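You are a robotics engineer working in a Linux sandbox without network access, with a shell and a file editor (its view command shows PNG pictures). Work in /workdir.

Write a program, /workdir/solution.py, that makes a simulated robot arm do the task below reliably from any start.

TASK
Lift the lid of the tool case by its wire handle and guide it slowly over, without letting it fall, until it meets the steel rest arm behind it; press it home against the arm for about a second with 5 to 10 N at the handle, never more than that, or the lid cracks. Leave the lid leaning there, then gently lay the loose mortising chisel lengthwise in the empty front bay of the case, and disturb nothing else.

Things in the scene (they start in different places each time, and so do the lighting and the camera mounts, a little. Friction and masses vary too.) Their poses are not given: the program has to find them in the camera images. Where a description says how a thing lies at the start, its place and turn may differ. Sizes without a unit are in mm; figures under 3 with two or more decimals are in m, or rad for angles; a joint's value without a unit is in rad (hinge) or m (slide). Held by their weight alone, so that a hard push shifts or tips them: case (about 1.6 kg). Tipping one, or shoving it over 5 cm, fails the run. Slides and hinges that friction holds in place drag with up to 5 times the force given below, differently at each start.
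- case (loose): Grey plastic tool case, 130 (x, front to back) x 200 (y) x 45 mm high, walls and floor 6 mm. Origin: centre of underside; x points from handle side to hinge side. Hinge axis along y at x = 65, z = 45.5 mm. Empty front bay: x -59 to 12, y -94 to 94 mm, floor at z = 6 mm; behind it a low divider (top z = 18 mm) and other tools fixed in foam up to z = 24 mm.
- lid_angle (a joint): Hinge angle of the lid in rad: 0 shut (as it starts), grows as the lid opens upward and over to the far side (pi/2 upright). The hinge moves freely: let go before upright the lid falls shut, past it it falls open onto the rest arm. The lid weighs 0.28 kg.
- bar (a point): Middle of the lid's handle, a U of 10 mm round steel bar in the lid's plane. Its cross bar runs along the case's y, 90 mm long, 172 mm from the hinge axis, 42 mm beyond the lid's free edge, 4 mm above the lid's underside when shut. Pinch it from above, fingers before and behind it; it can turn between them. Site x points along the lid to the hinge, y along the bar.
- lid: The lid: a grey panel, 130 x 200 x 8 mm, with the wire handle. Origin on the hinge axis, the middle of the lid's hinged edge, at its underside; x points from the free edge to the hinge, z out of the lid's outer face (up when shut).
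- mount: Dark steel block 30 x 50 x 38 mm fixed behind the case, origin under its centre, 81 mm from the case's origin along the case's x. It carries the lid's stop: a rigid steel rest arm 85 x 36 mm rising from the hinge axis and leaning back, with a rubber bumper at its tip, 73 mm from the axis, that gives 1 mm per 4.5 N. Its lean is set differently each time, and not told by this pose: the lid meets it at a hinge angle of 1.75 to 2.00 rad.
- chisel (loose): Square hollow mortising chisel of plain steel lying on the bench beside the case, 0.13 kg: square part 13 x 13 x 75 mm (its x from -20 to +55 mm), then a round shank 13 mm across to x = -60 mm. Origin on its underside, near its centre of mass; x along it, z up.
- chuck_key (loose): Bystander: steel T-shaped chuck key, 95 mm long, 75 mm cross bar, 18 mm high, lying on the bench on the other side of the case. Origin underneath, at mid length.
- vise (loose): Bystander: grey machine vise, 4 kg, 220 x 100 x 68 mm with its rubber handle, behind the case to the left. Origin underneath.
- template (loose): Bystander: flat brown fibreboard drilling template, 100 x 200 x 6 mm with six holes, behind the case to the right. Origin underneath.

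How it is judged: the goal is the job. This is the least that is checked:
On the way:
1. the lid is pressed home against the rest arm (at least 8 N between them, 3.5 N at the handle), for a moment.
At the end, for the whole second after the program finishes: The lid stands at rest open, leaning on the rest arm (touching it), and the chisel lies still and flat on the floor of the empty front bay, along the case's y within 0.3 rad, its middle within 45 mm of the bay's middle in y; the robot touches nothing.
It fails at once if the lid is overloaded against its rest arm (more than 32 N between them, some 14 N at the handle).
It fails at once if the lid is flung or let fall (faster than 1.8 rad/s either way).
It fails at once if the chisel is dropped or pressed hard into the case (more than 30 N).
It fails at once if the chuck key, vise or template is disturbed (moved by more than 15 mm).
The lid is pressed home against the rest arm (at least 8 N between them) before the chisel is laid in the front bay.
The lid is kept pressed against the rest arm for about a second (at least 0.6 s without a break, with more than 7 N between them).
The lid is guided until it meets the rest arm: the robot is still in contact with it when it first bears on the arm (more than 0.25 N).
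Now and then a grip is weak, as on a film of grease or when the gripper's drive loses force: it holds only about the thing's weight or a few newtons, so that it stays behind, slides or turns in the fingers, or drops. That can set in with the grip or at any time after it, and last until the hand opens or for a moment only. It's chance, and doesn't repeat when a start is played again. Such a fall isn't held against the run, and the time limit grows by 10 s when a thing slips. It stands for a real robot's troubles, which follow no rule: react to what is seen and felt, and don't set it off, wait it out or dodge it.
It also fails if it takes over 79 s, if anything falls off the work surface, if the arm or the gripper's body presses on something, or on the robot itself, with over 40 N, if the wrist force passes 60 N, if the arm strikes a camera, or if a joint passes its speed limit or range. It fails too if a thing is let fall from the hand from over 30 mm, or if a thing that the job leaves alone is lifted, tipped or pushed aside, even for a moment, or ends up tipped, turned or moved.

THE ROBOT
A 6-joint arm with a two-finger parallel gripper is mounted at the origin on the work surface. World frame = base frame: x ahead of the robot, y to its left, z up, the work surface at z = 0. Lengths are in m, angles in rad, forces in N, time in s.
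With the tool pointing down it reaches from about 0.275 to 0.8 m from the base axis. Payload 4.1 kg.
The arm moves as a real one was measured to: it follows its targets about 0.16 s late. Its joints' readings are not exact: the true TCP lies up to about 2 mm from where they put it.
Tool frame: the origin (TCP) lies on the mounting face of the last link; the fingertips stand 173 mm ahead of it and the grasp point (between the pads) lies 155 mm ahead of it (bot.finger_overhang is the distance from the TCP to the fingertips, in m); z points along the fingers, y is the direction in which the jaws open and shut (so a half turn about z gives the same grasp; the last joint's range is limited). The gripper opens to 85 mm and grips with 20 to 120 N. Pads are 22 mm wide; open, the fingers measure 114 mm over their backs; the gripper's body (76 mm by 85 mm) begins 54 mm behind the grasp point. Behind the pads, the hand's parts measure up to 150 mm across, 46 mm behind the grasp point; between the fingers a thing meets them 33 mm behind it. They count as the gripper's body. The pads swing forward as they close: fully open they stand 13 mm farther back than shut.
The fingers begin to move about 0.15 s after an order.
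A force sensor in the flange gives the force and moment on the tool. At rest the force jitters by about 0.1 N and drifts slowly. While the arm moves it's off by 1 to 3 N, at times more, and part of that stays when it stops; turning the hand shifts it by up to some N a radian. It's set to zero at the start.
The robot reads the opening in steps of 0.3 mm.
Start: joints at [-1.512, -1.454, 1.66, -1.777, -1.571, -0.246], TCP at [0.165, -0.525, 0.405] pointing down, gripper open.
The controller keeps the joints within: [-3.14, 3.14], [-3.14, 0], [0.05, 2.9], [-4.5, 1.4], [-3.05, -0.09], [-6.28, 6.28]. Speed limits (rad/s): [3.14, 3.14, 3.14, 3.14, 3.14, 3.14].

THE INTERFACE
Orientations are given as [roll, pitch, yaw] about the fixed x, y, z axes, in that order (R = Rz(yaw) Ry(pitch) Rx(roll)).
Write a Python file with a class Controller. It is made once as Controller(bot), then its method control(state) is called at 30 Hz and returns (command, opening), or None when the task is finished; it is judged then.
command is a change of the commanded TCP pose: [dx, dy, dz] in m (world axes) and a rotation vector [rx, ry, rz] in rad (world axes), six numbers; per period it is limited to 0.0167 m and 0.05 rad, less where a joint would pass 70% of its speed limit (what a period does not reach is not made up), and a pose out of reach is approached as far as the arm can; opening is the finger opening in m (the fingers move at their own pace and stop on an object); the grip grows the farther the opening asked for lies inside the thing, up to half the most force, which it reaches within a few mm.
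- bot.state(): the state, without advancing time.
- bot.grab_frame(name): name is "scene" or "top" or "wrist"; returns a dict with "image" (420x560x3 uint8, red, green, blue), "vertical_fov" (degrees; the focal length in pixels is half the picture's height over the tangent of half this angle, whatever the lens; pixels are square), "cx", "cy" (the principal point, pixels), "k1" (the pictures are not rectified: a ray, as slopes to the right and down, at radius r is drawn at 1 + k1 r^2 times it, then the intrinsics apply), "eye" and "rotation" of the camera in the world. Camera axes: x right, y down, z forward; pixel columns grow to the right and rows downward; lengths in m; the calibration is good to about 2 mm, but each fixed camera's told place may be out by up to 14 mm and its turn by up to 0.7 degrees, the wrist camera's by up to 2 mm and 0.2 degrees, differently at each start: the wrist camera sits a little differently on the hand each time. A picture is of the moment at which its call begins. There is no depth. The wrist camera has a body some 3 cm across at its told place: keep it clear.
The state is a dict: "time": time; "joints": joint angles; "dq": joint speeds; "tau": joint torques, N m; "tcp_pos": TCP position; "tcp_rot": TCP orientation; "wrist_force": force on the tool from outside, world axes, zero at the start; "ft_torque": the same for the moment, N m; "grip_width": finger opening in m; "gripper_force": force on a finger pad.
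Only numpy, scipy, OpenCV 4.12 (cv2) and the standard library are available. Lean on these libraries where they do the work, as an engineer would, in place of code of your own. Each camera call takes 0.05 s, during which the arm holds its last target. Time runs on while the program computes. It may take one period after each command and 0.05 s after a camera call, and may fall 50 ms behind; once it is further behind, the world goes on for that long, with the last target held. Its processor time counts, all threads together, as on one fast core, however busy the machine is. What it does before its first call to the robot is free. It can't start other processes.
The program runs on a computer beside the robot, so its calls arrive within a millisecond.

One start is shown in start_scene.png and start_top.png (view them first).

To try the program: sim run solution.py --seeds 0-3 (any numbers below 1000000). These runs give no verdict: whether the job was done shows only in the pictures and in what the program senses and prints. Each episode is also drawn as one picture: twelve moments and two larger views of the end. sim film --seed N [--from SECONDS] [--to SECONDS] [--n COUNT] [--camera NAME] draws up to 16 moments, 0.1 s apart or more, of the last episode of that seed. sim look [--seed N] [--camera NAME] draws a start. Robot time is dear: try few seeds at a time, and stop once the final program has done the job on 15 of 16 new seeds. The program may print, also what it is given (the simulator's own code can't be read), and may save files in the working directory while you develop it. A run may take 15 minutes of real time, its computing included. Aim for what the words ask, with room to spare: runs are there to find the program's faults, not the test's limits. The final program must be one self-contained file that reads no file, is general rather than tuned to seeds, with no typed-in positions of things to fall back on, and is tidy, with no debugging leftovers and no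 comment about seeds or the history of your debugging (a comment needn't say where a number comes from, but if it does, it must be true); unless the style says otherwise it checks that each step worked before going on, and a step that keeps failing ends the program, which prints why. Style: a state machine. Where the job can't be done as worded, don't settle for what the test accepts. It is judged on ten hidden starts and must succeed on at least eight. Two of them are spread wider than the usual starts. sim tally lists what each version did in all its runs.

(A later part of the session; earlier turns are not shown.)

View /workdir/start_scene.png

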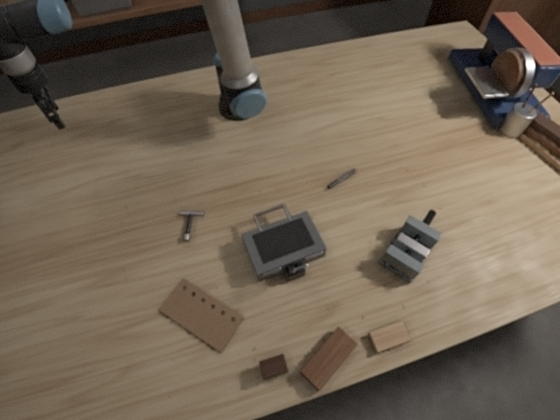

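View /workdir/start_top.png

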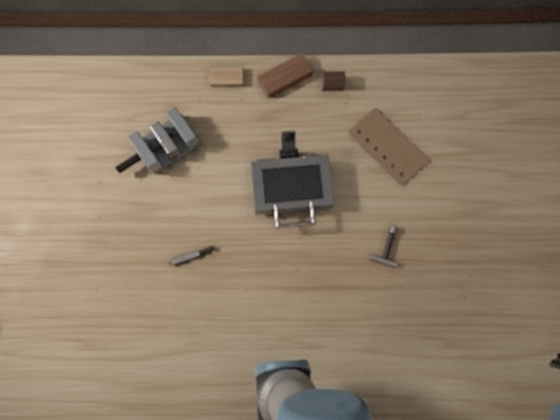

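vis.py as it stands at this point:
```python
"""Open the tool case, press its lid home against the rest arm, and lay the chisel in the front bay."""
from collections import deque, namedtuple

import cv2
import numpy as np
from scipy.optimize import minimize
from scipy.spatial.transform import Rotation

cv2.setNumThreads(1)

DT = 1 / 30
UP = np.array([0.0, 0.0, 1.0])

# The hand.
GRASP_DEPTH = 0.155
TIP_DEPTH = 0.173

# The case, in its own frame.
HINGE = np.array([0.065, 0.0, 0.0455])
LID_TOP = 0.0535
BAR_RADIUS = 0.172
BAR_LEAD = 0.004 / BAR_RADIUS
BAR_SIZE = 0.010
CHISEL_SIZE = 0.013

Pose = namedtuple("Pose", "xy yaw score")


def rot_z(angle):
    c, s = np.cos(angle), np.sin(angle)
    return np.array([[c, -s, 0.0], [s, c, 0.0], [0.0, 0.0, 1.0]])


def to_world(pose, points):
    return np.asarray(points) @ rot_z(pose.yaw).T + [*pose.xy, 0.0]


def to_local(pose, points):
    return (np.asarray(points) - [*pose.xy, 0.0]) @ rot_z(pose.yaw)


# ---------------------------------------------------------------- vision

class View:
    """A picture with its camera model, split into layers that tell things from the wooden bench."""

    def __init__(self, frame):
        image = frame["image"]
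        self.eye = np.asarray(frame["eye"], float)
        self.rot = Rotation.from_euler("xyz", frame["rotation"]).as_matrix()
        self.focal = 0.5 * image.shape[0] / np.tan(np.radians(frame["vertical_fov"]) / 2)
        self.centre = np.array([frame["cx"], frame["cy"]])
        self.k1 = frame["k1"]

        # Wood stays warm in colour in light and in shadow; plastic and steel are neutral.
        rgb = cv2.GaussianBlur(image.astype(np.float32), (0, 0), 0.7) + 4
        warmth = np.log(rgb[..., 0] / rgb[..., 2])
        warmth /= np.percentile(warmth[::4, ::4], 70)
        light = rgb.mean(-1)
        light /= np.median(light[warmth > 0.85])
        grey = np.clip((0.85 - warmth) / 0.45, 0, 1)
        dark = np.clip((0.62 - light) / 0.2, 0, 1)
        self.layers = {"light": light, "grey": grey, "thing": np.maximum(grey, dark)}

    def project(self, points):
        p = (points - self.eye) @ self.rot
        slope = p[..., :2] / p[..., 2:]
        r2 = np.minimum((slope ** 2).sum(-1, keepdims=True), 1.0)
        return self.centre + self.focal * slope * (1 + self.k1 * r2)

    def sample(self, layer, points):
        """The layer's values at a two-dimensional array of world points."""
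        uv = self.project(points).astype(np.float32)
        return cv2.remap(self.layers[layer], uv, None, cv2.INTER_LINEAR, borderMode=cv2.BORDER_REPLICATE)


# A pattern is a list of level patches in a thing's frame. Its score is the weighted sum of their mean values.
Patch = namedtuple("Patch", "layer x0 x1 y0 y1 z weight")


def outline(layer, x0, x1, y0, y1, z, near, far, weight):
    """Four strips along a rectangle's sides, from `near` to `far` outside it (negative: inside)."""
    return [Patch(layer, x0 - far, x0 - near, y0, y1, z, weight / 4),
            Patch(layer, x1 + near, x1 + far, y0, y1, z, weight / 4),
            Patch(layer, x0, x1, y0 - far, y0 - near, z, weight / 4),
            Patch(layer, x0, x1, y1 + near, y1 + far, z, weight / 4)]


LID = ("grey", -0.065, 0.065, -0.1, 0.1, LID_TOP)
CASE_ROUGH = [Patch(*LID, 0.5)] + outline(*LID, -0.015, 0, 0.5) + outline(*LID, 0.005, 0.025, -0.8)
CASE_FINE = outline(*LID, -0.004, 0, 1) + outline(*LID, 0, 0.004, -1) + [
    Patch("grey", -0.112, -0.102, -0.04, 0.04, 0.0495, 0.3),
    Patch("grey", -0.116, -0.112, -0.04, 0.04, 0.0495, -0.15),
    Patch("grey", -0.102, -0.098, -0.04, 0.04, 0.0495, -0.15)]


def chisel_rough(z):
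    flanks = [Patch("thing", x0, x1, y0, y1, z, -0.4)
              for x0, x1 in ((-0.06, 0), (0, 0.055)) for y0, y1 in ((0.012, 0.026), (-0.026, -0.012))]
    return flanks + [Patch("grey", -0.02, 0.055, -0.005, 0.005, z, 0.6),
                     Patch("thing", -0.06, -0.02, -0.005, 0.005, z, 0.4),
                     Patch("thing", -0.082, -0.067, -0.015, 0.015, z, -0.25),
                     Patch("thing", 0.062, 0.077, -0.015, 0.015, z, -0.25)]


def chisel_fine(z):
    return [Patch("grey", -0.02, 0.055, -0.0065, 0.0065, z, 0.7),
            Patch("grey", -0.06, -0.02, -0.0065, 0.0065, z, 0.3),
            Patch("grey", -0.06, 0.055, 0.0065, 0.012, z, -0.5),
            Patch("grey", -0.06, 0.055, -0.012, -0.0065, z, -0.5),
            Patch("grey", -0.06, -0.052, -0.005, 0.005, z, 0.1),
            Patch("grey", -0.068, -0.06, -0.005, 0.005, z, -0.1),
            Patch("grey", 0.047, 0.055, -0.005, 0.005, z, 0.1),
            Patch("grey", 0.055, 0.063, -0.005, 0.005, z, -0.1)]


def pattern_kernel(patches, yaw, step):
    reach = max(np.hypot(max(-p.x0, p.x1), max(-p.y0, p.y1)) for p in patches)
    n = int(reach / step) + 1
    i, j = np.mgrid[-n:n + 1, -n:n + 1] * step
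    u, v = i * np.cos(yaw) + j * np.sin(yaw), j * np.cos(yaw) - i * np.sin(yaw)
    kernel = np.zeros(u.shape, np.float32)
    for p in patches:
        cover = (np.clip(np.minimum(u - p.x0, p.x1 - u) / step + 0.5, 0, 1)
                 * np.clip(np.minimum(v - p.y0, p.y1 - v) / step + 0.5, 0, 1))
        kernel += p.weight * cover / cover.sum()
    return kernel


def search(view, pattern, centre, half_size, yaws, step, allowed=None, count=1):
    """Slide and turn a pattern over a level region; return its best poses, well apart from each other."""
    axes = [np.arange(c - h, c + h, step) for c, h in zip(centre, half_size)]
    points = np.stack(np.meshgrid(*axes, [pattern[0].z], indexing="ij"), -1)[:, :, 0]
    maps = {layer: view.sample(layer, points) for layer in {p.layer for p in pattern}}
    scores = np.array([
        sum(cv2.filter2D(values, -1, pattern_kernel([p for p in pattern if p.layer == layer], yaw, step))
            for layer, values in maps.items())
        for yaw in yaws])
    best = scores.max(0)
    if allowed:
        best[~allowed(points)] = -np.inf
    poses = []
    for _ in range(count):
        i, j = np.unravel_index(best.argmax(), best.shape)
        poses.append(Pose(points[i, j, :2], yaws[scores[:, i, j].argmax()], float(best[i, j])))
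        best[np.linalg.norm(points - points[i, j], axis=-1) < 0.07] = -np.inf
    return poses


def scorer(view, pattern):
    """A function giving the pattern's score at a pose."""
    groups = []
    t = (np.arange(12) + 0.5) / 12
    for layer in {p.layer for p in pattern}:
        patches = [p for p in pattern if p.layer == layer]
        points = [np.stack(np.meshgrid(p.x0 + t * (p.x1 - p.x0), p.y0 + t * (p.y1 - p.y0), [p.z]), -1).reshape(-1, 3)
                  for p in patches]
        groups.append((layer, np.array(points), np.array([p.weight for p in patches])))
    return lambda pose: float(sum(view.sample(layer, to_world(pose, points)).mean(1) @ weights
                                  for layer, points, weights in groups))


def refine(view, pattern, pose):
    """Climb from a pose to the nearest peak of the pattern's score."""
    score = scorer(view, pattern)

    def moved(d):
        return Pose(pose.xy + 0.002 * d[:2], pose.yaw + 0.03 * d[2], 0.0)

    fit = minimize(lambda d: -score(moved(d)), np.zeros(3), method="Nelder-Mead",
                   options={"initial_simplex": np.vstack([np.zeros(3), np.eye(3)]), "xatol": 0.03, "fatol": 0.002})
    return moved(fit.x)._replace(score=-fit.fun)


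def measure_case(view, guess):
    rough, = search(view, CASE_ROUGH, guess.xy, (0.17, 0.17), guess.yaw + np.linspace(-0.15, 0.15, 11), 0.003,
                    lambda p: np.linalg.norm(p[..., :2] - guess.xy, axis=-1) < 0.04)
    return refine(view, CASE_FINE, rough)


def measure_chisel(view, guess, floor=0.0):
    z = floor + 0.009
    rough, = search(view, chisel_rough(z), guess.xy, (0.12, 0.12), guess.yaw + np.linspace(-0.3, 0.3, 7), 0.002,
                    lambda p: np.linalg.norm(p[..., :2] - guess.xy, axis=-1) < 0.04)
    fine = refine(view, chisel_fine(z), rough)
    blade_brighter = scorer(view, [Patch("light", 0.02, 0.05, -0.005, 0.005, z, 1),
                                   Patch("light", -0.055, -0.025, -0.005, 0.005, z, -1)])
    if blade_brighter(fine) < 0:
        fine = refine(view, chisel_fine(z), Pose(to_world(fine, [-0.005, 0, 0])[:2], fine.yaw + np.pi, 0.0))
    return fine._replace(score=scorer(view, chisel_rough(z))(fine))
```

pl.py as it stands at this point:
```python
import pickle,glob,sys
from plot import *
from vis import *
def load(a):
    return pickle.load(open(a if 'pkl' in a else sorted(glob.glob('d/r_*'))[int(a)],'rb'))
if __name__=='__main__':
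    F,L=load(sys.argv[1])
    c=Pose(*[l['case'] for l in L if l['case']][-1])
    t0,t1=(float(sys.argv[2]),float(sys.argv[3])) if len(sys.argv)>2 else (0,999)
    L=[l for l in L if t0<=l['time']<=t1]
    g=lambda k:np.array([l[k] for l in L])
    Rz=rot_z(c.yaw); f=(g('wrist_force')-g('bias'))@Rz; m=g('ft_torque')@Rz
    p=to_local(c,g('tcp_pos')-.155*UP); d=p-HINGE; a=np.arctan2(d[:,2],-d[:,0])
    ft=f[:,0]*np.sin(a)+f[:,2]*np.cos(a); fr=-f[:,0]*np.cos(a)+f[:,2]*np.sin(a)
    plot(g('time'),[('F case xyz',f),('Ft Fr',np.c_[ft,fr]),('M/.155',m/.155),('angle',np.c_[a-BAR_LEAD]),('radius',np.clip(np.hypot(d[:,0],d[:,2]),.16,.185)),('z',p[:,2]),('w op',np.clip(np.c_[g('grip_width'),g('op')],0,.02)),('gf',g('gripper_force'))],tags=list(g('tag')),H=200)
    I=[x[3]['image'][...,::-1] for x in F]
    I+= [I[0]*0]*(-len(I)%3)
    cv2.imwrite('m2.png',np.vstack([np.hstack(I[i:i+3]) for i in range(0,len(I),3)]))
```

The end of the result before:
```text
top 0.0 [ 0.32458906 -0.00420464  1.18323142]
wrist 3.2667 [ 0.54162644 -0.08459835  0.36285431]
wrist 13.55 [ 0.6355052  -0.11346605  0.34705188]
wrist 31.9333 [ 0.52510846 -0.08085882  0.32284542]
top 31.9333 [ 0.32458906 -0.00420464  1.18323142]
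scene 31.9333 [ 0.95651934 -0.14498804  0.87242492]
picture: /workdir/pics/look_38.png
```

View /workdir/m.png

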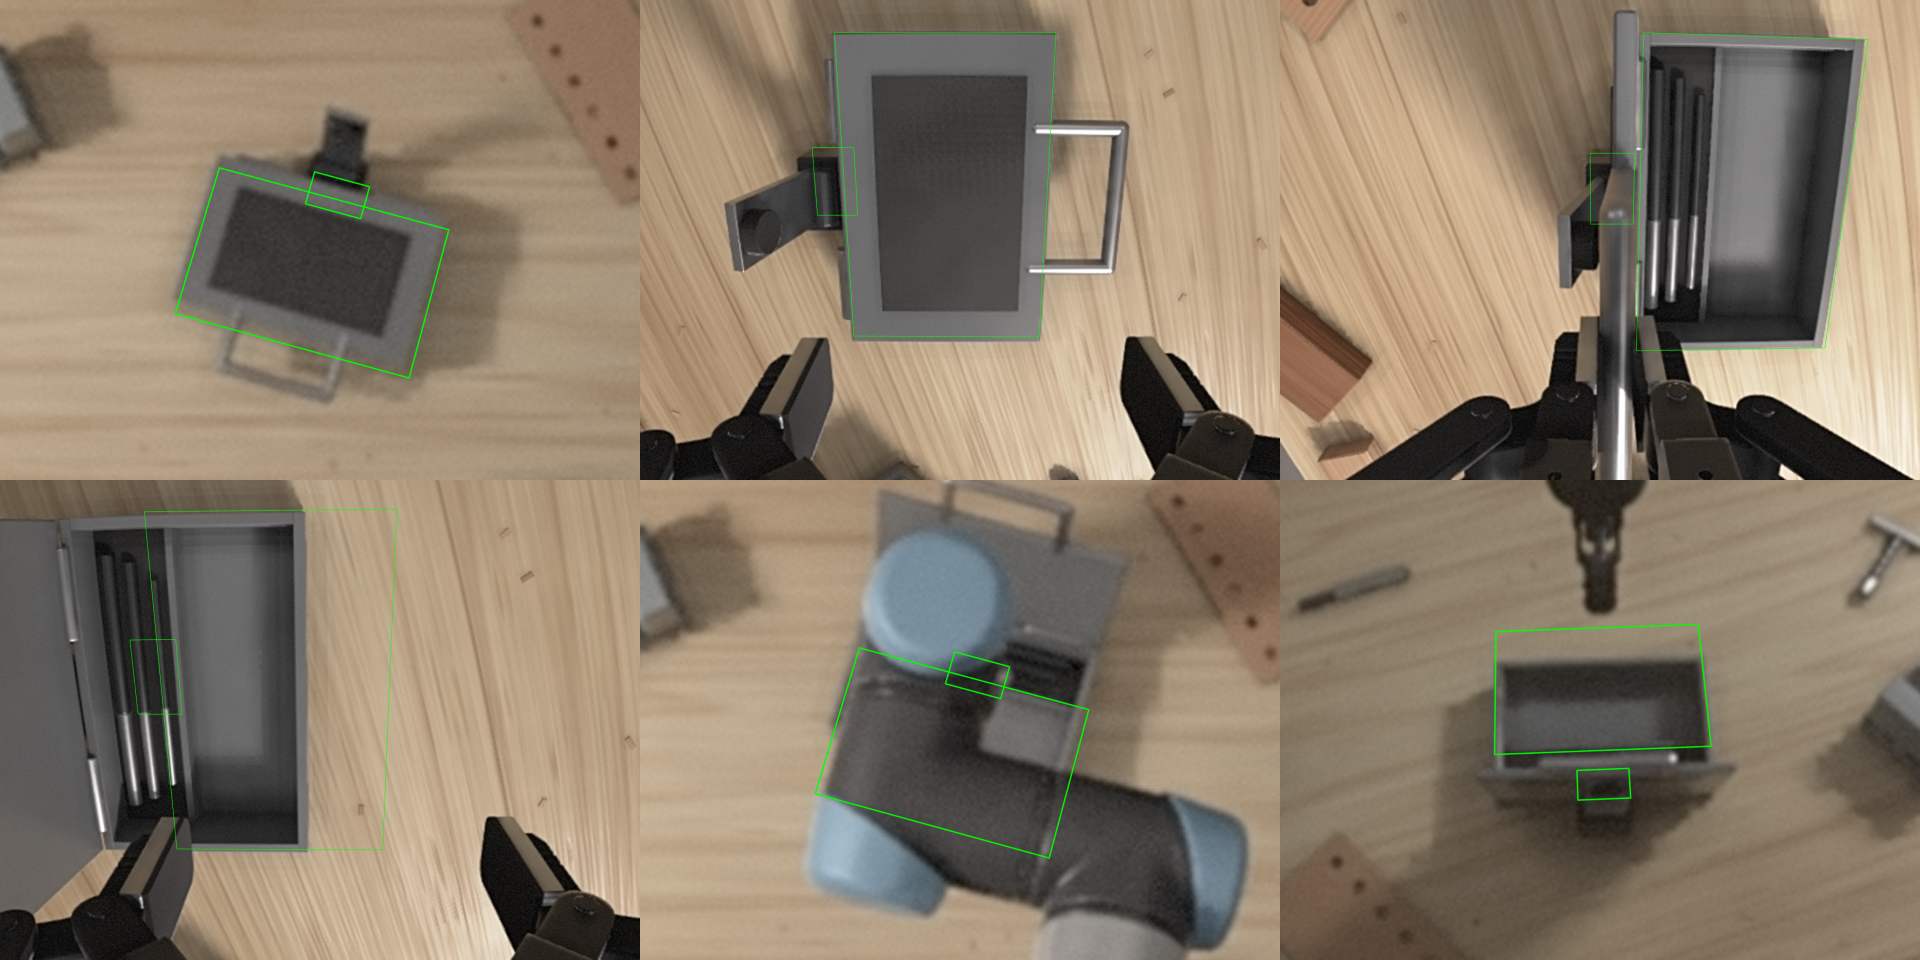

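```bash
cd /workdir; cat > ctl.py <<'E'


def measure_open_case(view, guess):
    rough, = search(view, OPEN_CASE, guess.xy, (0.16, 0.16), guess.yaw + np.linspace(-0.12, 0.12, 7), 0.003,
                    near(guess, 0.04))
    return refine(view, OPEN_CASE, rough)


# ---------------------------------------------------------------- control

class StepFailed(Exception):
    """A step did not work. `retry` is the state to try again from, or None if the job must end."""

    def __init__(self, reason, retry=None):
        super().__init__(reason)
        self.retry = retry


def dead_band(value, width):
    return value - np.clip(value, -width, width)


def nearest_half_turn(yaw, reference):
    return reference + (yaw - reference + np.pi / 2) % np.pi - np.pi / 2


class Controller:
    """A state machine. Each state is a generator that yields once per period and returns the next state."""

    def __init__(self, bot):
        self.bot = bot
        self.state = bot.state()
        self.readings = deque(maxlen=8)
        self.bias = np.zeros(6)

        # What is asked of the hand: its grasp point, its turn about the vertical and its roll about its own x.
        self.target = np.array(self.state["tcp_pos"]) - GRASP_DEPTH * UP
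        self.yaw = self.state["tcp_rot"][2]
        self.roll = 0.0
        self.opening = WIDE_OPEN
        self.sent = (np.array(self.state["tcp_pos"]), Rotation.from_euler("xyz", self.state["tcp_rot"]))

        self.case = None
        self.angle = 0.0
        self.give = np.zeros(2)
        self.rest_angle = None
        self.candidates = []
        self.chisel = None
        self.empty_bay = None
        self.pick_height = None
        self.name = ""
        self.machine = self.run()

    def control(self, state):
        self.state = state
        self.readings.append(np.r_[state["wrist_force"], state["ft_torque"]])
        try:
            next(self.machine)
        except StopIteration:
            return None
        rotation = Rotation.from_euler("xyz", [np.pi + self.roll, 0, self.yaw])
        position = self.target - rotation.apply([0, 0, GRASP_DEPTH])
        command = np.r_[position - self.sent[0], (rotation * self.sent[1].inv()).as_rotvec()]
        self.sent = (position, rotation)
        return command, self.opening

    def run(self):
        failures = Counter()
        step = self.survey
        while step:
            self.name = step.__name__
            try:
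                step = yield from step()
            except StepFailed as failure:
                failures[self.name] += 1
                print(f"{self.state['time']:.1f} s, {self.name}: {failure}")
                if failure.retry is None or failures[self.name] >= MAX_TRIES:
                    print(f"Giving up at {self.name}: {failure}")
                    return
                step = failure.retry
        print("Done: the lid leans on the rest arm and the chisel lies in the front bay.")

    # ------------------------------------------------------------ senses

    def tare(self):
        self.bias = np.mean(self.readings, axis=0)

    def force(self, periods=3):
        """Force on the fingers. Its level part comes from the moment, which is far less noisy than the force."""
        wrench = np.mean(list(self.readings)[-periods:], axis=0) - self.bias
        return np.array([-wrench[4] / SENSOR_ARM, wrench[3] / SENSOR_ARM, wrench[2]])

    def grasp_point(self):
        return self.state["tcp_pos"] + Rotation.from_euler("xyz", self.state["tcp_rot"]).apply([0, 0, GRASP_DEPTH])

    def holding(self):
        return self.state["gripper_force"] > 0.1

    def look(self, camera):
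        return View(self.bot.grab_frame(camera))

    # ------------------------------------------------------------ motions

    def wait(self, seconds):
        for _ in range(round(seconds / DT)):
            yield

    def move(self, goal, yaw=None, speed=0.35, stop=None):
        """Move along a smooth straight line. Halts and returns False as soon as `stop()` holds."""
        start, start_yaw = self.target, self.yaw
        turn = 0.0 if yaw is None else yaw - start_yaw
        duration = max(np.pi / 2 * np.linalg.norm(goal - start) / speed, np.pi / 2 * abs(turn) / TURN_SPEED, 0.4)
        for s in 0.5 - 0.5 * np.cos(np.linspace(0, np.pi, int(duration / DT) + 2)[1:]):
            if stop and stop():
                return False
            self.target, self.yaw = start + s * (goal - start), start_yaw + s * turn
            yield
        return True

    def rise(self, height, speed=0.3):
        if self.target[2] < height - 0.001:
            yield from self.move(np.r_[self.target[:2], height], speed=speed)

    def descend(self, goal, speed):
        """Go down to the goal unless the fingers meet something, in which case they back off it."""
        if (yield from self.move(goal, speed=speed, stop=lambda: self.force(2)[2] > BUMP_FORCE)):
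            return True
        yield from self.move(self.grasp_point() + 0.02 * UP)
        return False

    def go_over_case(self):
        yield from self.rise(TRAVEL_HEIGHT)
        self.opening = WIDE_OPEN
        yield from self.move(to_world(self.case, [-0.02, -0.005, TRAVEL_HEIGHT]), self.case.yaw - np.pi / 2, 0.45)
        yield from self.wait(SETTLE)

    # ------------------------------------------------------------ the lid's geometry

    def lid_axes(self):
        """Rows: the way the bar moves as the lid opens, the hinge axis, and from the hinge out to the bar."""
        c, s = np.cos(self.angle + BAR_LEAD), np.sin(self.angle + BAR_LEAD)
        return np.array([[s, 0, c], [0, 1, 0], [-c, 0, s]]) @ rot_z(self.case.yaw).T

    def lid_load(self, periods=3):
        """The hand's force on the bar: opening the lid, along the hinge, and outward along the lid."""
        return -self.lid_axes() @ self.force(periods)

    def follow_lid(self):
        """Aim the hand at the bar. The bar rolls toward the fingertips as it turns between the pads."""
        _, along, outward = self.lid_axes()
        bar = to_world(self.case, HINGE) + (BAR_RADIUS + self.give[1]) * outward + self.give[0] * along
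        self.target = bar + BAR_ROLL * (self.angle - HALF_SWING) * UP

    def comply(self):
        """Give way to the forces that do not turn the lid."""
        strain = dead_band(self.lid_load()[1:], np.array([0.5, 1.2]))
        self.give = np.clip(self.give - COMPLIANCE * strain * DT, -0.012, 0.012)

    def check_bar(self):
        if not self.holding():
            self.opening = BAR_CLEAR
            raise StepFailed("the handle slipped from the fingers", self.locate_case)

    # ------------------------------------------------------------ states

    def survey(self):
        """Find the case and the likeliest places of the chisel from above."""
        yield
        view = self.look("top")
        self.case, = search(view, CASE_ROUGH, (0.55, 0), (0.35, 0.5), np.arange(-1.2, 1.21, 0.08), 0.006)
        if self.case.score < 0.5:
            raise StepFailed("no case is to be seen", self.survey)
        self.candidates = find_chisels(view, self.case)
        if not self.candidates:
            raise StepFailed("no chisel is to be seen", self.survey)
        return self.locate_case

    def locate_case(self):
        yield from self.go_over_case()
        case = measure_case(self.look("wrist"), self.case)
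        print(case)
        if case.score < 0.55:
            raise StepFailed("the shut case is not to be seen below the hand", self.locate_case)
        self.case = case
        return self.grasp_handle

    def grasp_handle(self):
        above = self.target
        self.angle, self.give = 0.0, np.zeros(2)
        self.follow_lid()
        bar, self.target = self.target, above
        self.opening = BAR_CLEAR
        yield from self.move(bar + 0.045 * UP, self.case.yaw - np.pi / 2)
        self.tare()
        if not (yield from self.descend(bar, 0.07)):
            raise StepFailed("the fingers met something on the way to the handle", self.locate_case)
        self.opening = BAR_SIZE + 0.007
        yield from self.wait(0.55)
        self.tare()

        # Close slowly and let the bar centre the hand, which also corrects the case's place.
        ahead = rot_z(self.case.yaw)[:, 0]
        for opening in np.r_[np.linspace(self.opening, BAR_PINCH, 24), np.full(14, BAR_PINCH)]:
            self.opening = opening
            shift = COMPLIANCE * dead_band(self.force() @ ahead, 0.3) * DT * ahead
            self.case = self.case._replace(xy=self.case.xy + shift[:2])
            self.follow_lid()
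            yield
        self.check_bar()
        return self.swing_lid

    def swing_lid(self):
        """Carry the lid past upright, slowing down whenever the hand strains against the hinge."""
        speed = 0.0
        while self.angle < SEEK_FROM:
            self.check_bar()
            self.comply()
            strain = np.linalg.norm(self.lid_load()[1:])
            wanted = min(SWING_SPEED * np.clip((7 - strain) / 4, 0.1, 1),
                         np.sqrt(SEEK_SPEED ** 2 + SWING_ACCEL * (SEEK_FROM - self.angle)))
            speed += np.clip(wanted - speed, -3 * SWING_ACCEL * DT, SWING_ACCEL * DT)
            self.angle += speed * DT
            self.follow_lid()
            yield
        return self.seek_rest

    def seek_rest(self):
        """Creep on until the push rises above the drag of the bar in the pads."""
        drag = deque(maxlen=30)
        while self.angle < SEEK_TO:
            self.check_bar()
            self.comply()
            push = self.lid_load()[0]
            drag.append(push)
            rise = push - np.median(drag)
            if len(drag) > 12 and rise > TOUCH_FORCE or push > 4.0:
                self.angle -= SEEK_SPEED * LAG + max(rise, 0) / LID_STIFFNESS / BAR_RADIUS
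                self.follow_lid()
                yield from self.wait(0.3)
                return self.regrip
            self.angle += SEEK_SPEED * DT
            self.follow_lid()
            yield
        raise StepFailed("the lid met no rest arm")

    def regrip(self):
        """Free the bar for a moment: that takes the twist out of the pinch and gives the sensor a true zero."""
        self.opening = BAR_SIZE + 0.008
        yield from self.wait(0.3)
        self.give[1] = 0.0
        self.follow_lid()
        yield from self.wait(0.6)
        print("free", self.angle, self.state["gripper_force"])
        self.tare()
        self.opening = BAR_PINCH
        yield from self.wait(0.4)
        self.rest_angle = self.angle
        return self.press_home

    def press_home(self):
        """Press the lid on the arm. The case would rock back under that alone, so bear down along the lid too."""
        held = 0.0
        for _ in range(round(5 / DT)):
            push, side, outward = self.lid_load()
            down = -self.lid_load(5)[2]
            wanted = PRESS_FORCE * np.clip(0.3 + down / HOLD_DOWN, 0.3, 1)
            self.angle += PRESS_GAIN * (wanted - push) * DT / BAR_RADIUS
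            self.angle = min(self.angle, self.rest_angle + PRESS_TRAVEL / BAR_RADIUS)
            self.give[0] -= COMPLIANCE * dead_band(side, 0.3) * DT
            self.give[1] = max(self.give[1] - HOLD_DOWN_GAIN * (HOLD_DOWN - down) * DT, -0.005)
            self.roll = -(self.angle - self.rest_angle)
            self.follow_lid()
            held = held + DT if push > PRESS_LEAST else 0.0
            if held > PRESS_TIME:
                break
            yield
        self.look("wrist")
        print("press", held, self.lid_load(), (self.angle - self.rest_angle) * BAR_RADIUS, self.give)
        for angle in np.linspace(self.angle, self.rest_angle, 20):
            self.angle, self.roll = angle, -(angle - self.rest_angle)
            self.follow_lid()
            yield
        yield from self.wait(0.2)
        return self.release_lid

    def release_lid(self):
        self.opening = BAR_CLEAR
        yield from self.wait(0.5)
        self.look("wrist")
        yield from self.rise(TRAVEL_HEIGHT + 0.015, 0.12)
        return self.inspect_open_case

    def inspect_open_case(self):
        yield from self.go_over_case()
        view = self.look("wrist")
        case = measure_open_case(view, self.case)
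        print(case, to_local(self.case, [*case.xy, 0]), case.yaw - self.case.yaw)
        self.case = case
        return self.locate_chisel

    def locate_chisel(self):
        guess = self.candidates[0]
        yield from self.move(np.r_[guess.xy, TRAVEL_HEIGHT], nearest_half_turn(guess.yaw, self.yaw), 0.4)
        yield from self.move(np.r_[guess.xy, 0.16])
        yield from self.wait(SETTLE)
        self.chisel = measure_chisel(self.look("wrist"), guess)
        print(self.chisel)
        return self.grasp_chisel

    def grasp_chisel(self):
        grip = np.r_[self.chisel.xy, TIP_DEPTH - GRASP_DEPTH + TIP_GAP]
        self.opening = CHISEL_CLEAR
        yield from self.move(grip + 0.06 * UP, nearest_half_turn(self.chisel.yaw, self.yaw))
        self.tare()
        yield from self.descend(grip, 0.08)
        yield from self.wait(0.2)
        self.opening = CHISEL_PINCH
        yield from self.wait(0.6)
        self.pick_height = grip[2]
        return self.carry_chisel

    def carry_chisel(self):
        height = self.pick_height + 0.07
        yield from self.rise(height, 0.15)
        self.look("wrist")
        x, y, _ = to_local(self.case, self.target)
        if x > -0.11:
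            yield from self.move(to_world(self.case, [-0.13, y, height]), speed=0.25)
        yield from self.move(to_world(self.case, [-0.12, 0, height]),
                             nearest_half_turn(self.case.yaw - np.pi / 2, self.yaw), 0.25)
        yield from self.move(to_world(self.case, [BAY_X, 0, height]), speed=0.2)
        return self.lay_chisel

    def lay_chisel(self):
        floor = self.pick_height + BAY_FLOOR
        yield from self.move(np.r_[self.target[:2], floor + 0.011], speed=0.08)
        yield from self.wait(0.45)
        self.tare()
        while self.force()[2] < 1.5 and self.target[2] > floor - 0.005:
            self.target = self.target - 0.004 * DT * UP
            yield
        self.target = np.r_[self.target[:2], self.grasp_point()[2]]
        print("laid", self.target[2] - floor)
        yield from self.wait(0.2)
        self.opening = CHISEL_SIZE + 0.008
        yield from self.wait(0.5)
        yield from self.rise(0.08, 0.12)
        return self.verify

    def verify(self):
        yield from self.go_over_case()
        self.look("wrist")
E
python3 - <<'E'
s=open('vis.py').read()
s=s.replace("from collections import deque, namedtuple","from collections import Counter, deque, namedtuple")
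s=s.replace('''CHISEL_SIZE = 0.013
''','''CHISEL_SIZE = 0.013
BAY_X = -0.0225
BAY_FLOOR = 0.006
RIM = 0.045
LAG = 0.2
SETTLE = 0.45
MAX_TRIES = 3
SENSOR_ARM = 0.25
WIDE_OPEN = 0.085
TURN_SPEED = 1.3
BUMP_FORCE = 7
TRAVEL_HEIGHT = 0.25
BAR_ROLL = 0.004
HALF_SWING = 1.5
COMPLIANCE = 0.0007
BAR_CLEAR = 0.032
BAR_PINCH = 0.0089
SEEK_FROM = 1.64
SEEK_TO = 2.1
SEEK_SPEED = 0.07
SWING_SPEED = 0.5
SWING_ACCEL = 0.6
TOUCH_FORCE = 1.0
LID_STIFFNESS = 4500 * (0.073 / BAR_RADIUS) ** 2
PRESS_FORCE = 5.7
PRESS_LEAST = 5.1
PRESS_TIME = 1.0
PRESS_GAIN = 0.0025
PRESS_TRAVEL = 0.012
HOLD_DOWN = 7.0
HOLD_DOWN_GAIN = 0.0002
TIP_GAP = 0.0035
CHISEL_CLEAR = 0.034
CHISEL_PINCH = 0.0112
''')
s=s.replace('''

def chisel_rough(z):''','''
# The open case shows its front and side walls against the bench; the lid hides the back.
OPEN_CASE = [strip for k, strip in enumerate(outline("grey", -0.065, 0.065, -0.1, 0.1, RIM, -0.005, 0, 4 / 3)
                                             + outline("grey", -0.065, 0.065, -0.1, 0.1, RIM, 0, 0.005, -4 / 3)) if k % 4 != 1]


def chisel_rough(z):''',1)
s=s.replace("lambda p: np.linalg.norm(p[..., :2] - guess.xy, axis=-1) < 0.04","near(guess, 0.04)")
s=s.replace('''def measure_case(''','''def near(pose, radius):
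    return lambda points: np.linalg.norm(points[..., :2] - pose.xy, axis=-1) < radius


def find_chisels(view, case):
    """The likeliest chisel poses on the bench within the arm's reach, best first."""
    def allowed(points):
        reach = np.linalg.norm(points[..., :2], axis=-1)
        local = to_local(case, points)
        on_case = (np.abs(local[..., 0] - 0.01) < 0.13) & (np.abs(local[..., 1]) < 0.1)
        return (reach > 0.275) & (reach < 0.8) & ~on_case

    poses = search(view, chisel_rough(0.009), (0.47, 0), (0.33, 0.62), np.arange(-np.pi, np.pi, np.pi / 20), 0.003,
                   allowed, 3)
    return [pose for pose in poses if pose.score > 0.3]


def measure_case(''')
open('vis.py','w').write(s)
E
cat vis.py ctl.py devtail.py > dev.py; sim run dev.py --seeds 0-1
```

```text
seed 0: ran (36.86 s, 0.23 s of it while the program computed)
  peaks (forces smoothed over 0.04 s; joint_speed as a share of its limit): {'wrist_N': 9.26, 'joint_speed': 0.45}
  printed:
    d/r_1799214776_3405.pkl
    Pose(xy=array([ 0.5729, -0.0103]), yaw=np.float64(-0.28160382508339166), score=np.float64(0.8351201564073562))
    free 1.777912875015042 0.0
    press 1.0333333333333332 [ 5.6684  0.1871 -7.044 ] 0.006903266751260475 [-0.0019 -0.0011]
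    Pose(xy=array([ 0.5724, -0.0102]), yaw=np.float64(-0.2828589462423305), score=np.float64(0.835820642610391)) [-0.0012 -0.0001  0.    ] -0.0012551211589388322
    Pose(xy=array([ 0.3773, -0.211 ]), yaw=np.float64(1.6114891853872177), score=0.9988179414258411)
    laid 0.0003796182550192054
    Done: the lid leans on the rest arm and the chisel lies in the front bay.
seed 1: ran (40.81 s, 0.31 s of it while the program computed)
  peaks (forces smoothed over 0.04 s; joint_speed as a share of its limit): {'wrist_N': 9.51, 'joint_speed': 0.42}
  printed:
    d/r_1799214776_57e2.pkl
    Pose(xy=array([0.5844, 0.1192]), yaw=np.float64(0.2738982772924065), score=np.float64(0.8629436398856343))
    free 1.8180369083284236 0.0
    press 1.0333333333333332 [ 5.6837 -0.2595 -6.9912] 0.007115582085716582 [-0.0006 -0.001 ]
    Pose(xy=array([0.5844, 0.119 ]), yaw=np.float64(0.2720918071767648), score=np.float64(0.7996079524358114)) [ 0.0009 -0.0002  0.    ] -0.0018064701156417229
    Pose(xy=array([ 0.4746, -0.3851]), yaw=np.float64(-2.3031413182018614), score=0.9967342764721252)
    laid -0.0020162602199980603
    Done: the lid leans on the rest arm and the chisel lies in the front bay.
seed 0 drawn, picture: /workdir/pics/film_8_0.png
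seed 1 drawn, picture: /workdir/pics/film_8_1.png
2 run
```

```bash
cd /workdir; sed -i "s|('M/.155',m/.155)|('Fx Fy from M',np.c_[-(m-g('bias')[:,3:]@Rz)[:,1],(m-g('bias')[:,3:]@Rz)[:,0]]/.25)|; s|g('wrist_force')-g('bias')|g('wrist_force')-g('bias')[:,:3]|" pl.py; python3 pl.py -1 3 99
```

View /workdir/m.png

View /workdir/m2.png

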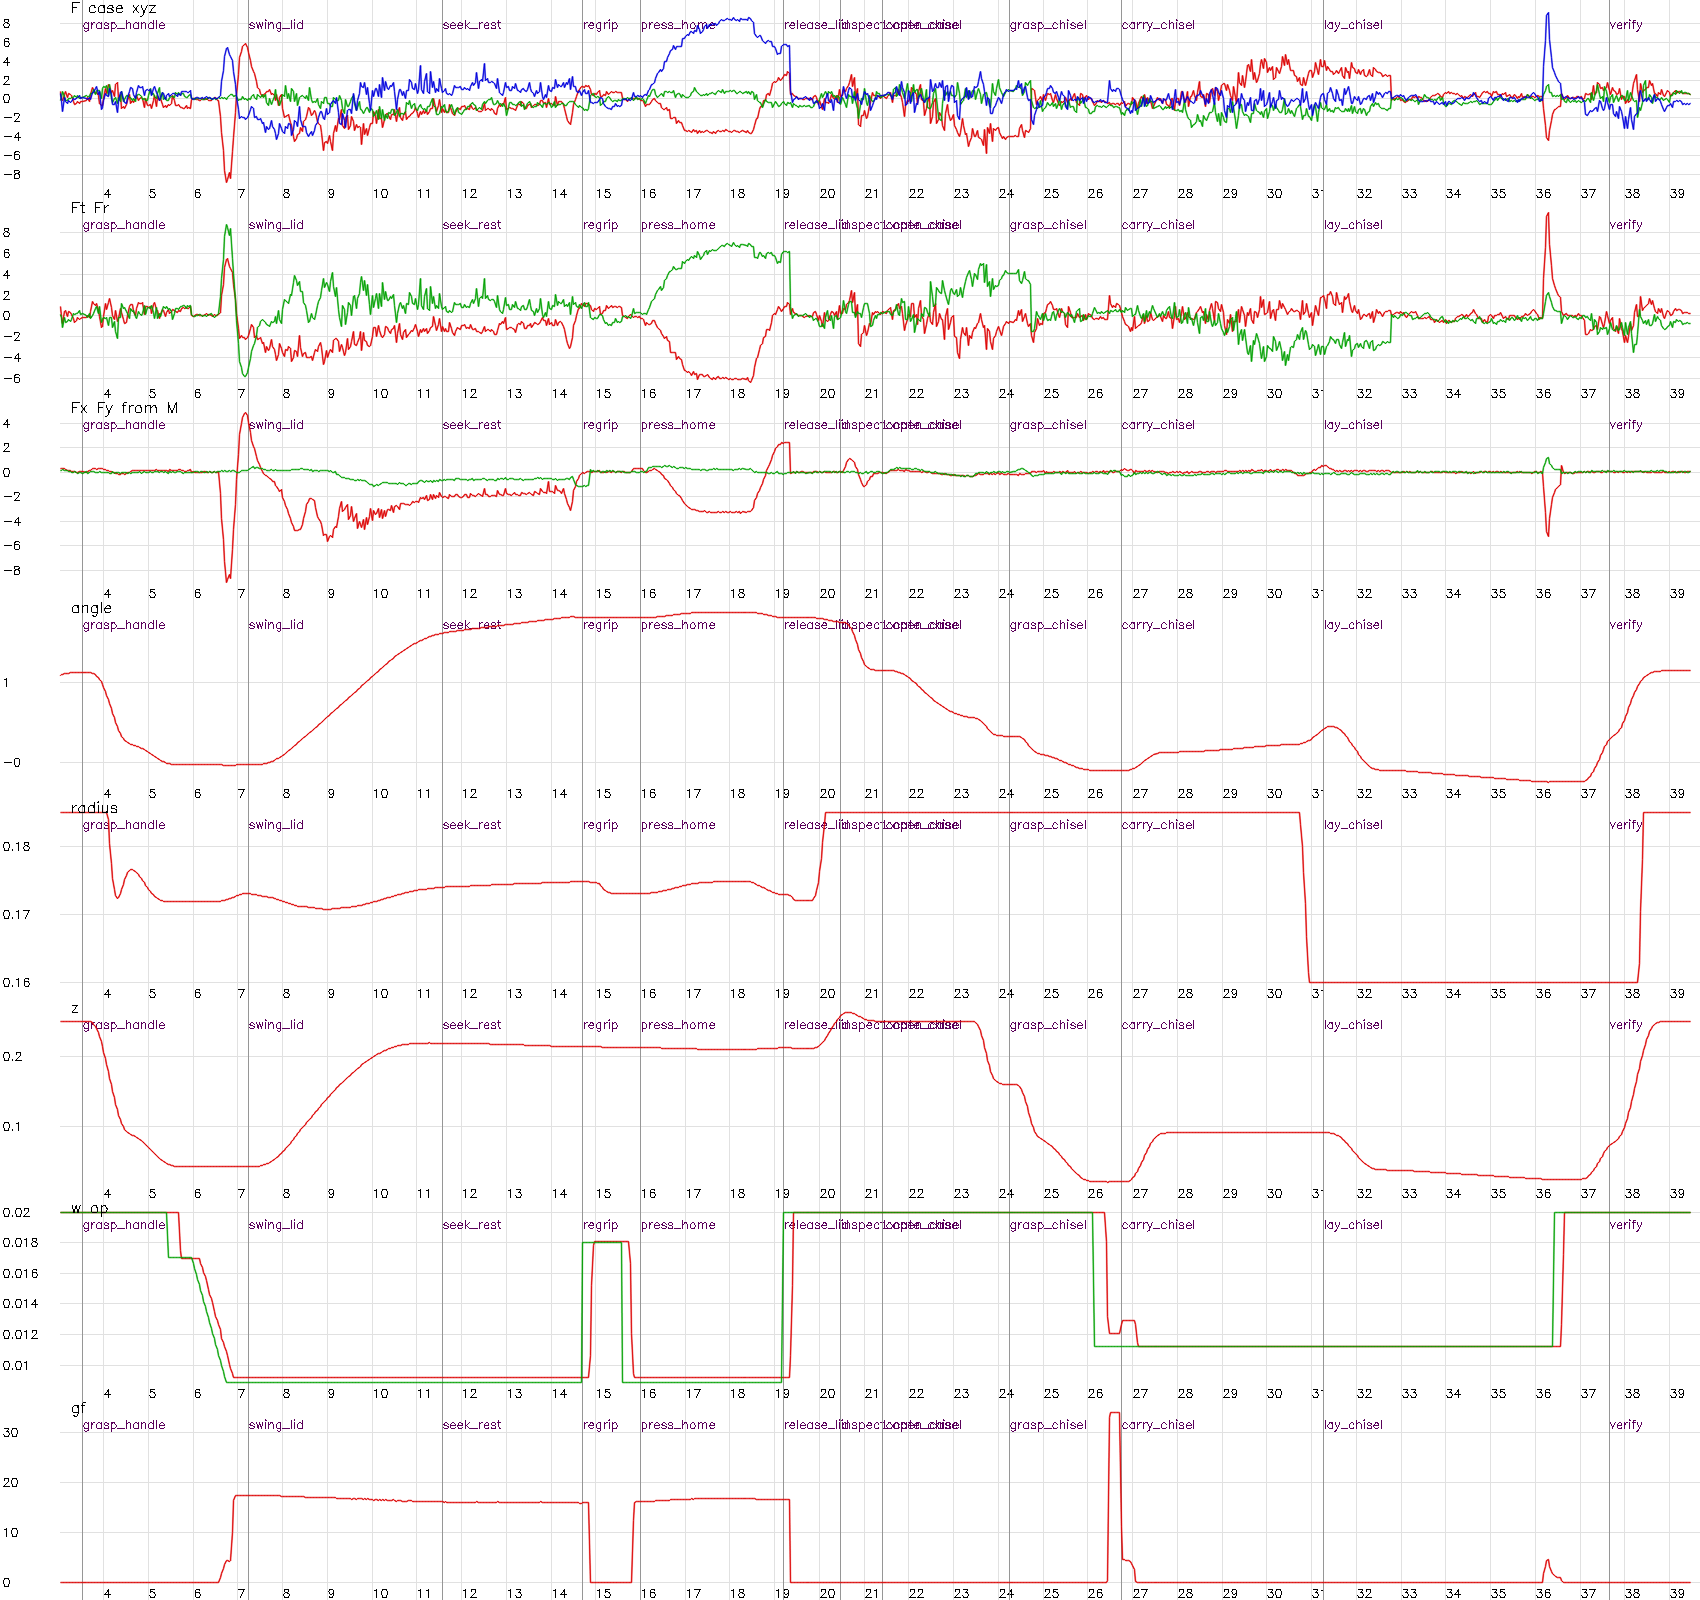

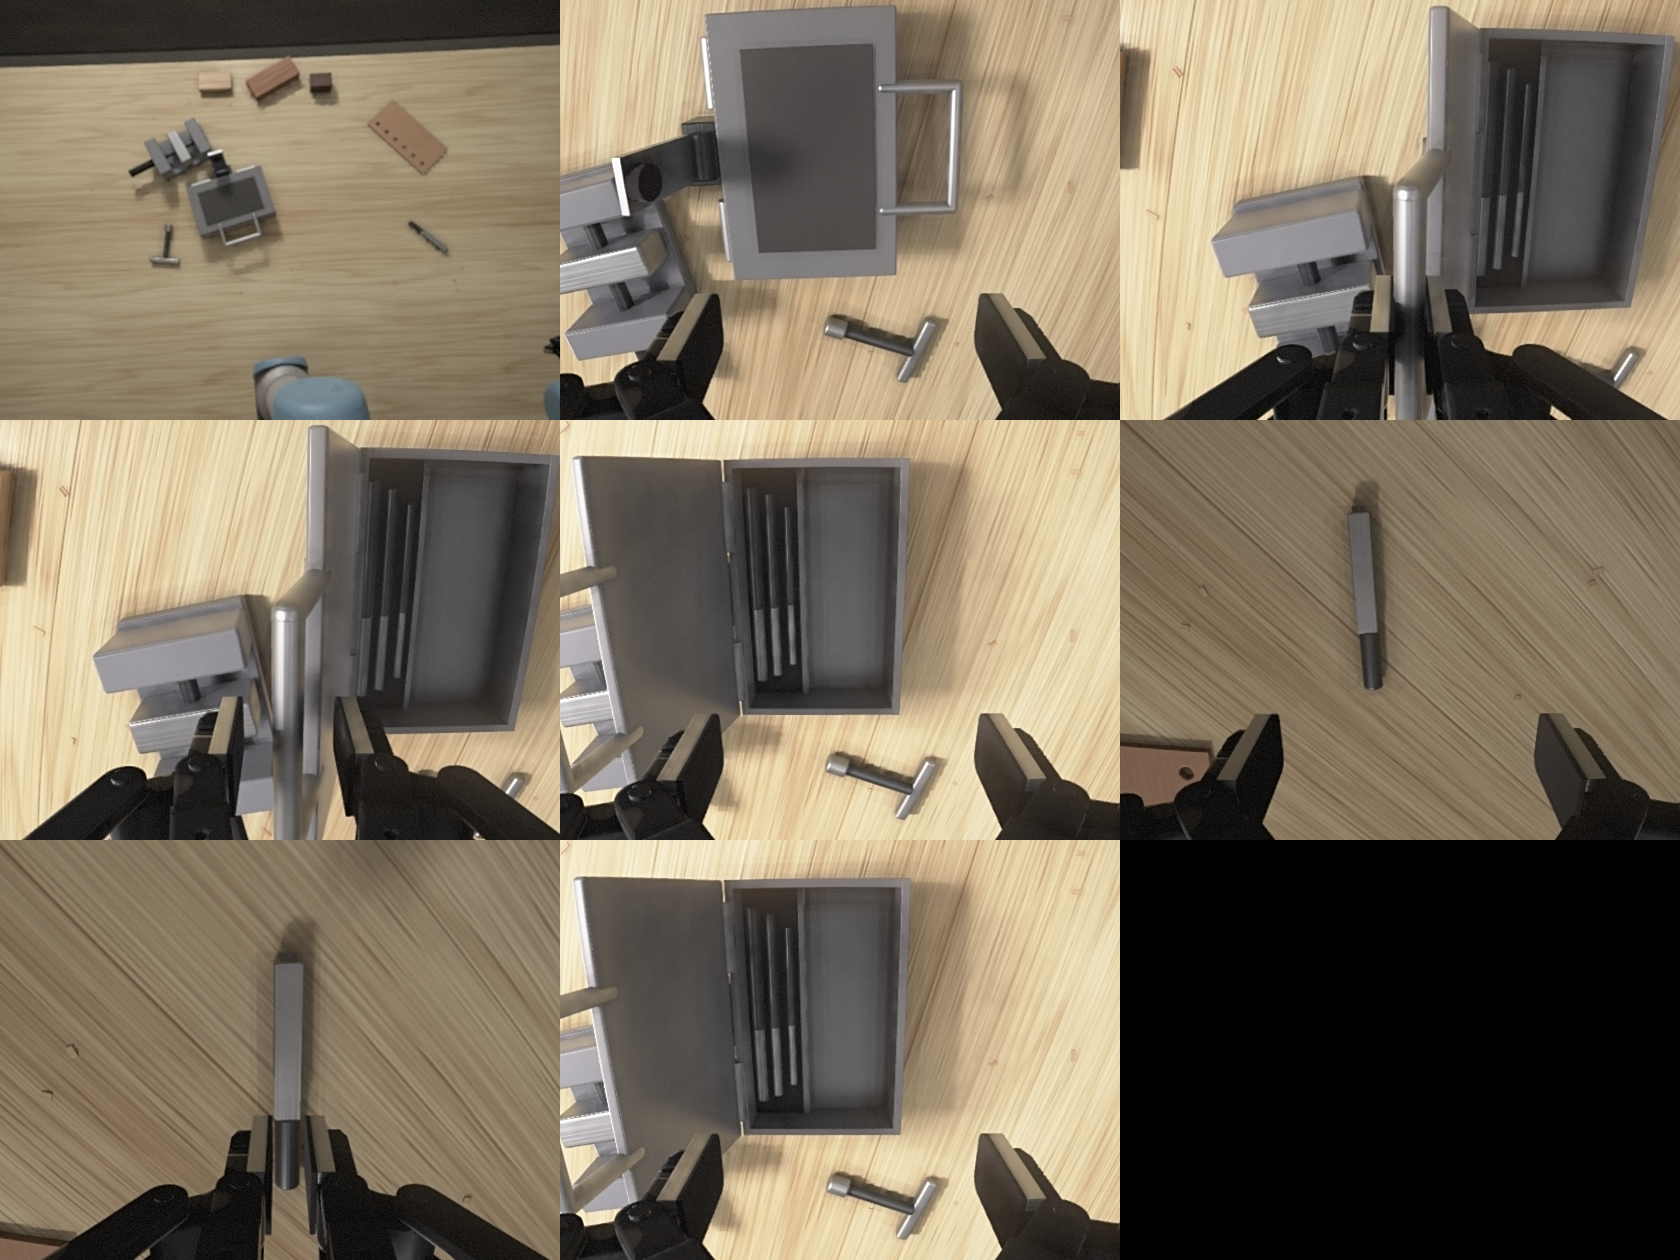

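```bash
cd /workdir; cat > exp.py <<'E'

_B0 = Controller
class Controller(_B0):
    def press_home(self):
        rows=[]
        for k in range(round(6.0 / DT)):
            push, side, outward = self.lid_load(5)
            if k>30: self.angle += 0.003*DT/BAR_RADIUS
            self.give[1] = max(self.give[1] - HOLD_DOWN_GAIN * (7 + outward) * DT, -0.005)
            self.roll = -(self.angle - self.rest_angle)
            self.follow_lid()
            if k>30 and k%10==0: rows.append('%.1f:%.1f/%.1f'%((self.angle-self.rest_angle)*172-.5,push,-outward))
            yield
        print(' '.join(rows))
        for angle in np.linspace(self.angle, self.rest_angle, 20):
            self.angle, self.roll = angle, -(angle - self.rest_angle)
            self.follow_lid()
            yield
E
cat vis.py ctl.py exp.py devtail.py > dev.py; sim run dev.py --seeds 2-5; python3 - <<'E'
from pl import *
F,L=load('d/r_1799214776_3405.pkl')
cv2.imwrite('m2.png',np.hstack([x[3]['image'][...,::-1] for x in F[-3:]]))
E
```

View /workdir/m2.png

```text
seed 2: ran (24.63 s, 0.3 s of it while the program computed)
  peaks (forces smoothed over 0.04 s; joint_speed as a share of its limit): {'wrist_N': 12.63, 'joint_speed': 0.43}
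  printed:
    d/r_1799214993_5f59.pkl
    Pose(xy=array([0.5854, 0.0584]), yaw=np.float64(-0.24323089110219034), score=np.float64(0.8309282254893333))
    free 1.8743127064609708 0.0
    0.5:-0.2/5.3 1.5:0.6/6.5 2.5:1.2/6.1 3.5:2.2/6.4 4.5:3.1/6.6 5.5:3.9/6.6 6.5:4.7/6.5 7.5:5.3/6.9 8.5:5.7/7.4 9.5:6.2/8.3 10.5:6.3/8.7 11.5:6.6/9.3 12.5:6.6/9.3 13.5:6.8/9.6
    Done: the lid leans on the rest arm and the chisel lies in the front bay.
seed 3: ran (25.88 s, 0.32 s of it while the program computed)
  peaks (forces smoothed over 0.04 s; joint_speed as a share of its limit): {'wrist_N': 12.32, 'joint_speed': 0.35}
  printed:
    d/r_1799214993_d460.pkl
    Pose(xy=array([ 0.5831, -0.0641]), yaw=np.float64(0.05495613521074566), score=np.float64(0.8404542502015829))
    free 1.9876608433931515 0.0
    0.5:-0.2/5.6 1.5:-0.2/6.0 2.5:0.7/6.5 3.5:1.5/6.4 4.5:2.3/6.2 5.5:3.3/6.6 6.5:4.3/6.9 7.5:5.2/7.0 8.5:6.0/7.7 9.5:6.2/7.6 10.5:6.6/8.3 11.5:6.6/8.6 12.5:6.7/8.9 13.5:6.7/8.9
    Done: the lid leans on the rest arm and the chisel lies in the front bay.
seed 4: ran (25.7 s, 0.33 s of it while the program computed)
  peaks (forces smoothed over 0.04 s; joint_speed as a share of its limit): {'wrist_N': 11.93, 'joint_speed': 0.42}
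  printed:
    d/r_1799214993_9bb8.pkl
    Pose(xy=array([ 0.6296, -0.1116]), yaw=np.float64(-0.2440046278201396), score=np.float64(0.7917354500852526))
    free 1.98105263469917 0.0
    0.5:-0.0/5.5 1.5:-0.1/5.7 2.5:0.9/6.3 3.5:1.9/6.4 4.5:2.7/6.4 5.5:3.7/6.6 6.5:4.7/6.7 7.5:5.6/6.9 8.5:6.2/7.6 9.5:6.5/8.0 10.5:6.5/8.1 11.5:6.6/8.5 12.5:6.7/8.8 13.5:7.2/9.6
    Done: the lid leans on the rest arm and the chisel lies in the front bay.
seed 5: ran (23.79 s, 0.49 s of it while the program computed)
  peaks (forces smoothed over 0.04 s; joint_speed as a share of its limit): {'wrist_N': 11.39, 'joint_speed': 0.42}
  printed:
    d/r_1799214993_aef4.pkl
    Pose(xy=array([0.5665, 0.0176]), yaw=np.float64(-0.13156750151714047), score=np.float64(0.8404625878669321))
    free 1.8137412137044422 0.0
    0.5:0.1/5.9 1.5:0.4/6.0 2.5:1.2/5.9 3.5:2.1/6.6 4.5:3.2/7.3 5.5:4.1/7.3 6.5:5.0/7.4 7.5:5.6/7.6 8.5:5.9/8.4 9.5:6.0/8.1 10.5:6.2/8.4 11.5:6.3/8.8 12.5:6.4/9.4 13.5:6.4/9.6
    Done: the lid leans on the rest arm and the chisel lies in the front bay.
seed 2 drawn, picture: /workdir/pics/film_12_2.png
seed 3 drawn, picture: /workdir/pics/film_12_3.png
seed 4 drawn, picture: /workdir/pics/film_12_4.png
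seed 5 drawn, picture: /workdir/pics/film_12_5.png
4 run
```

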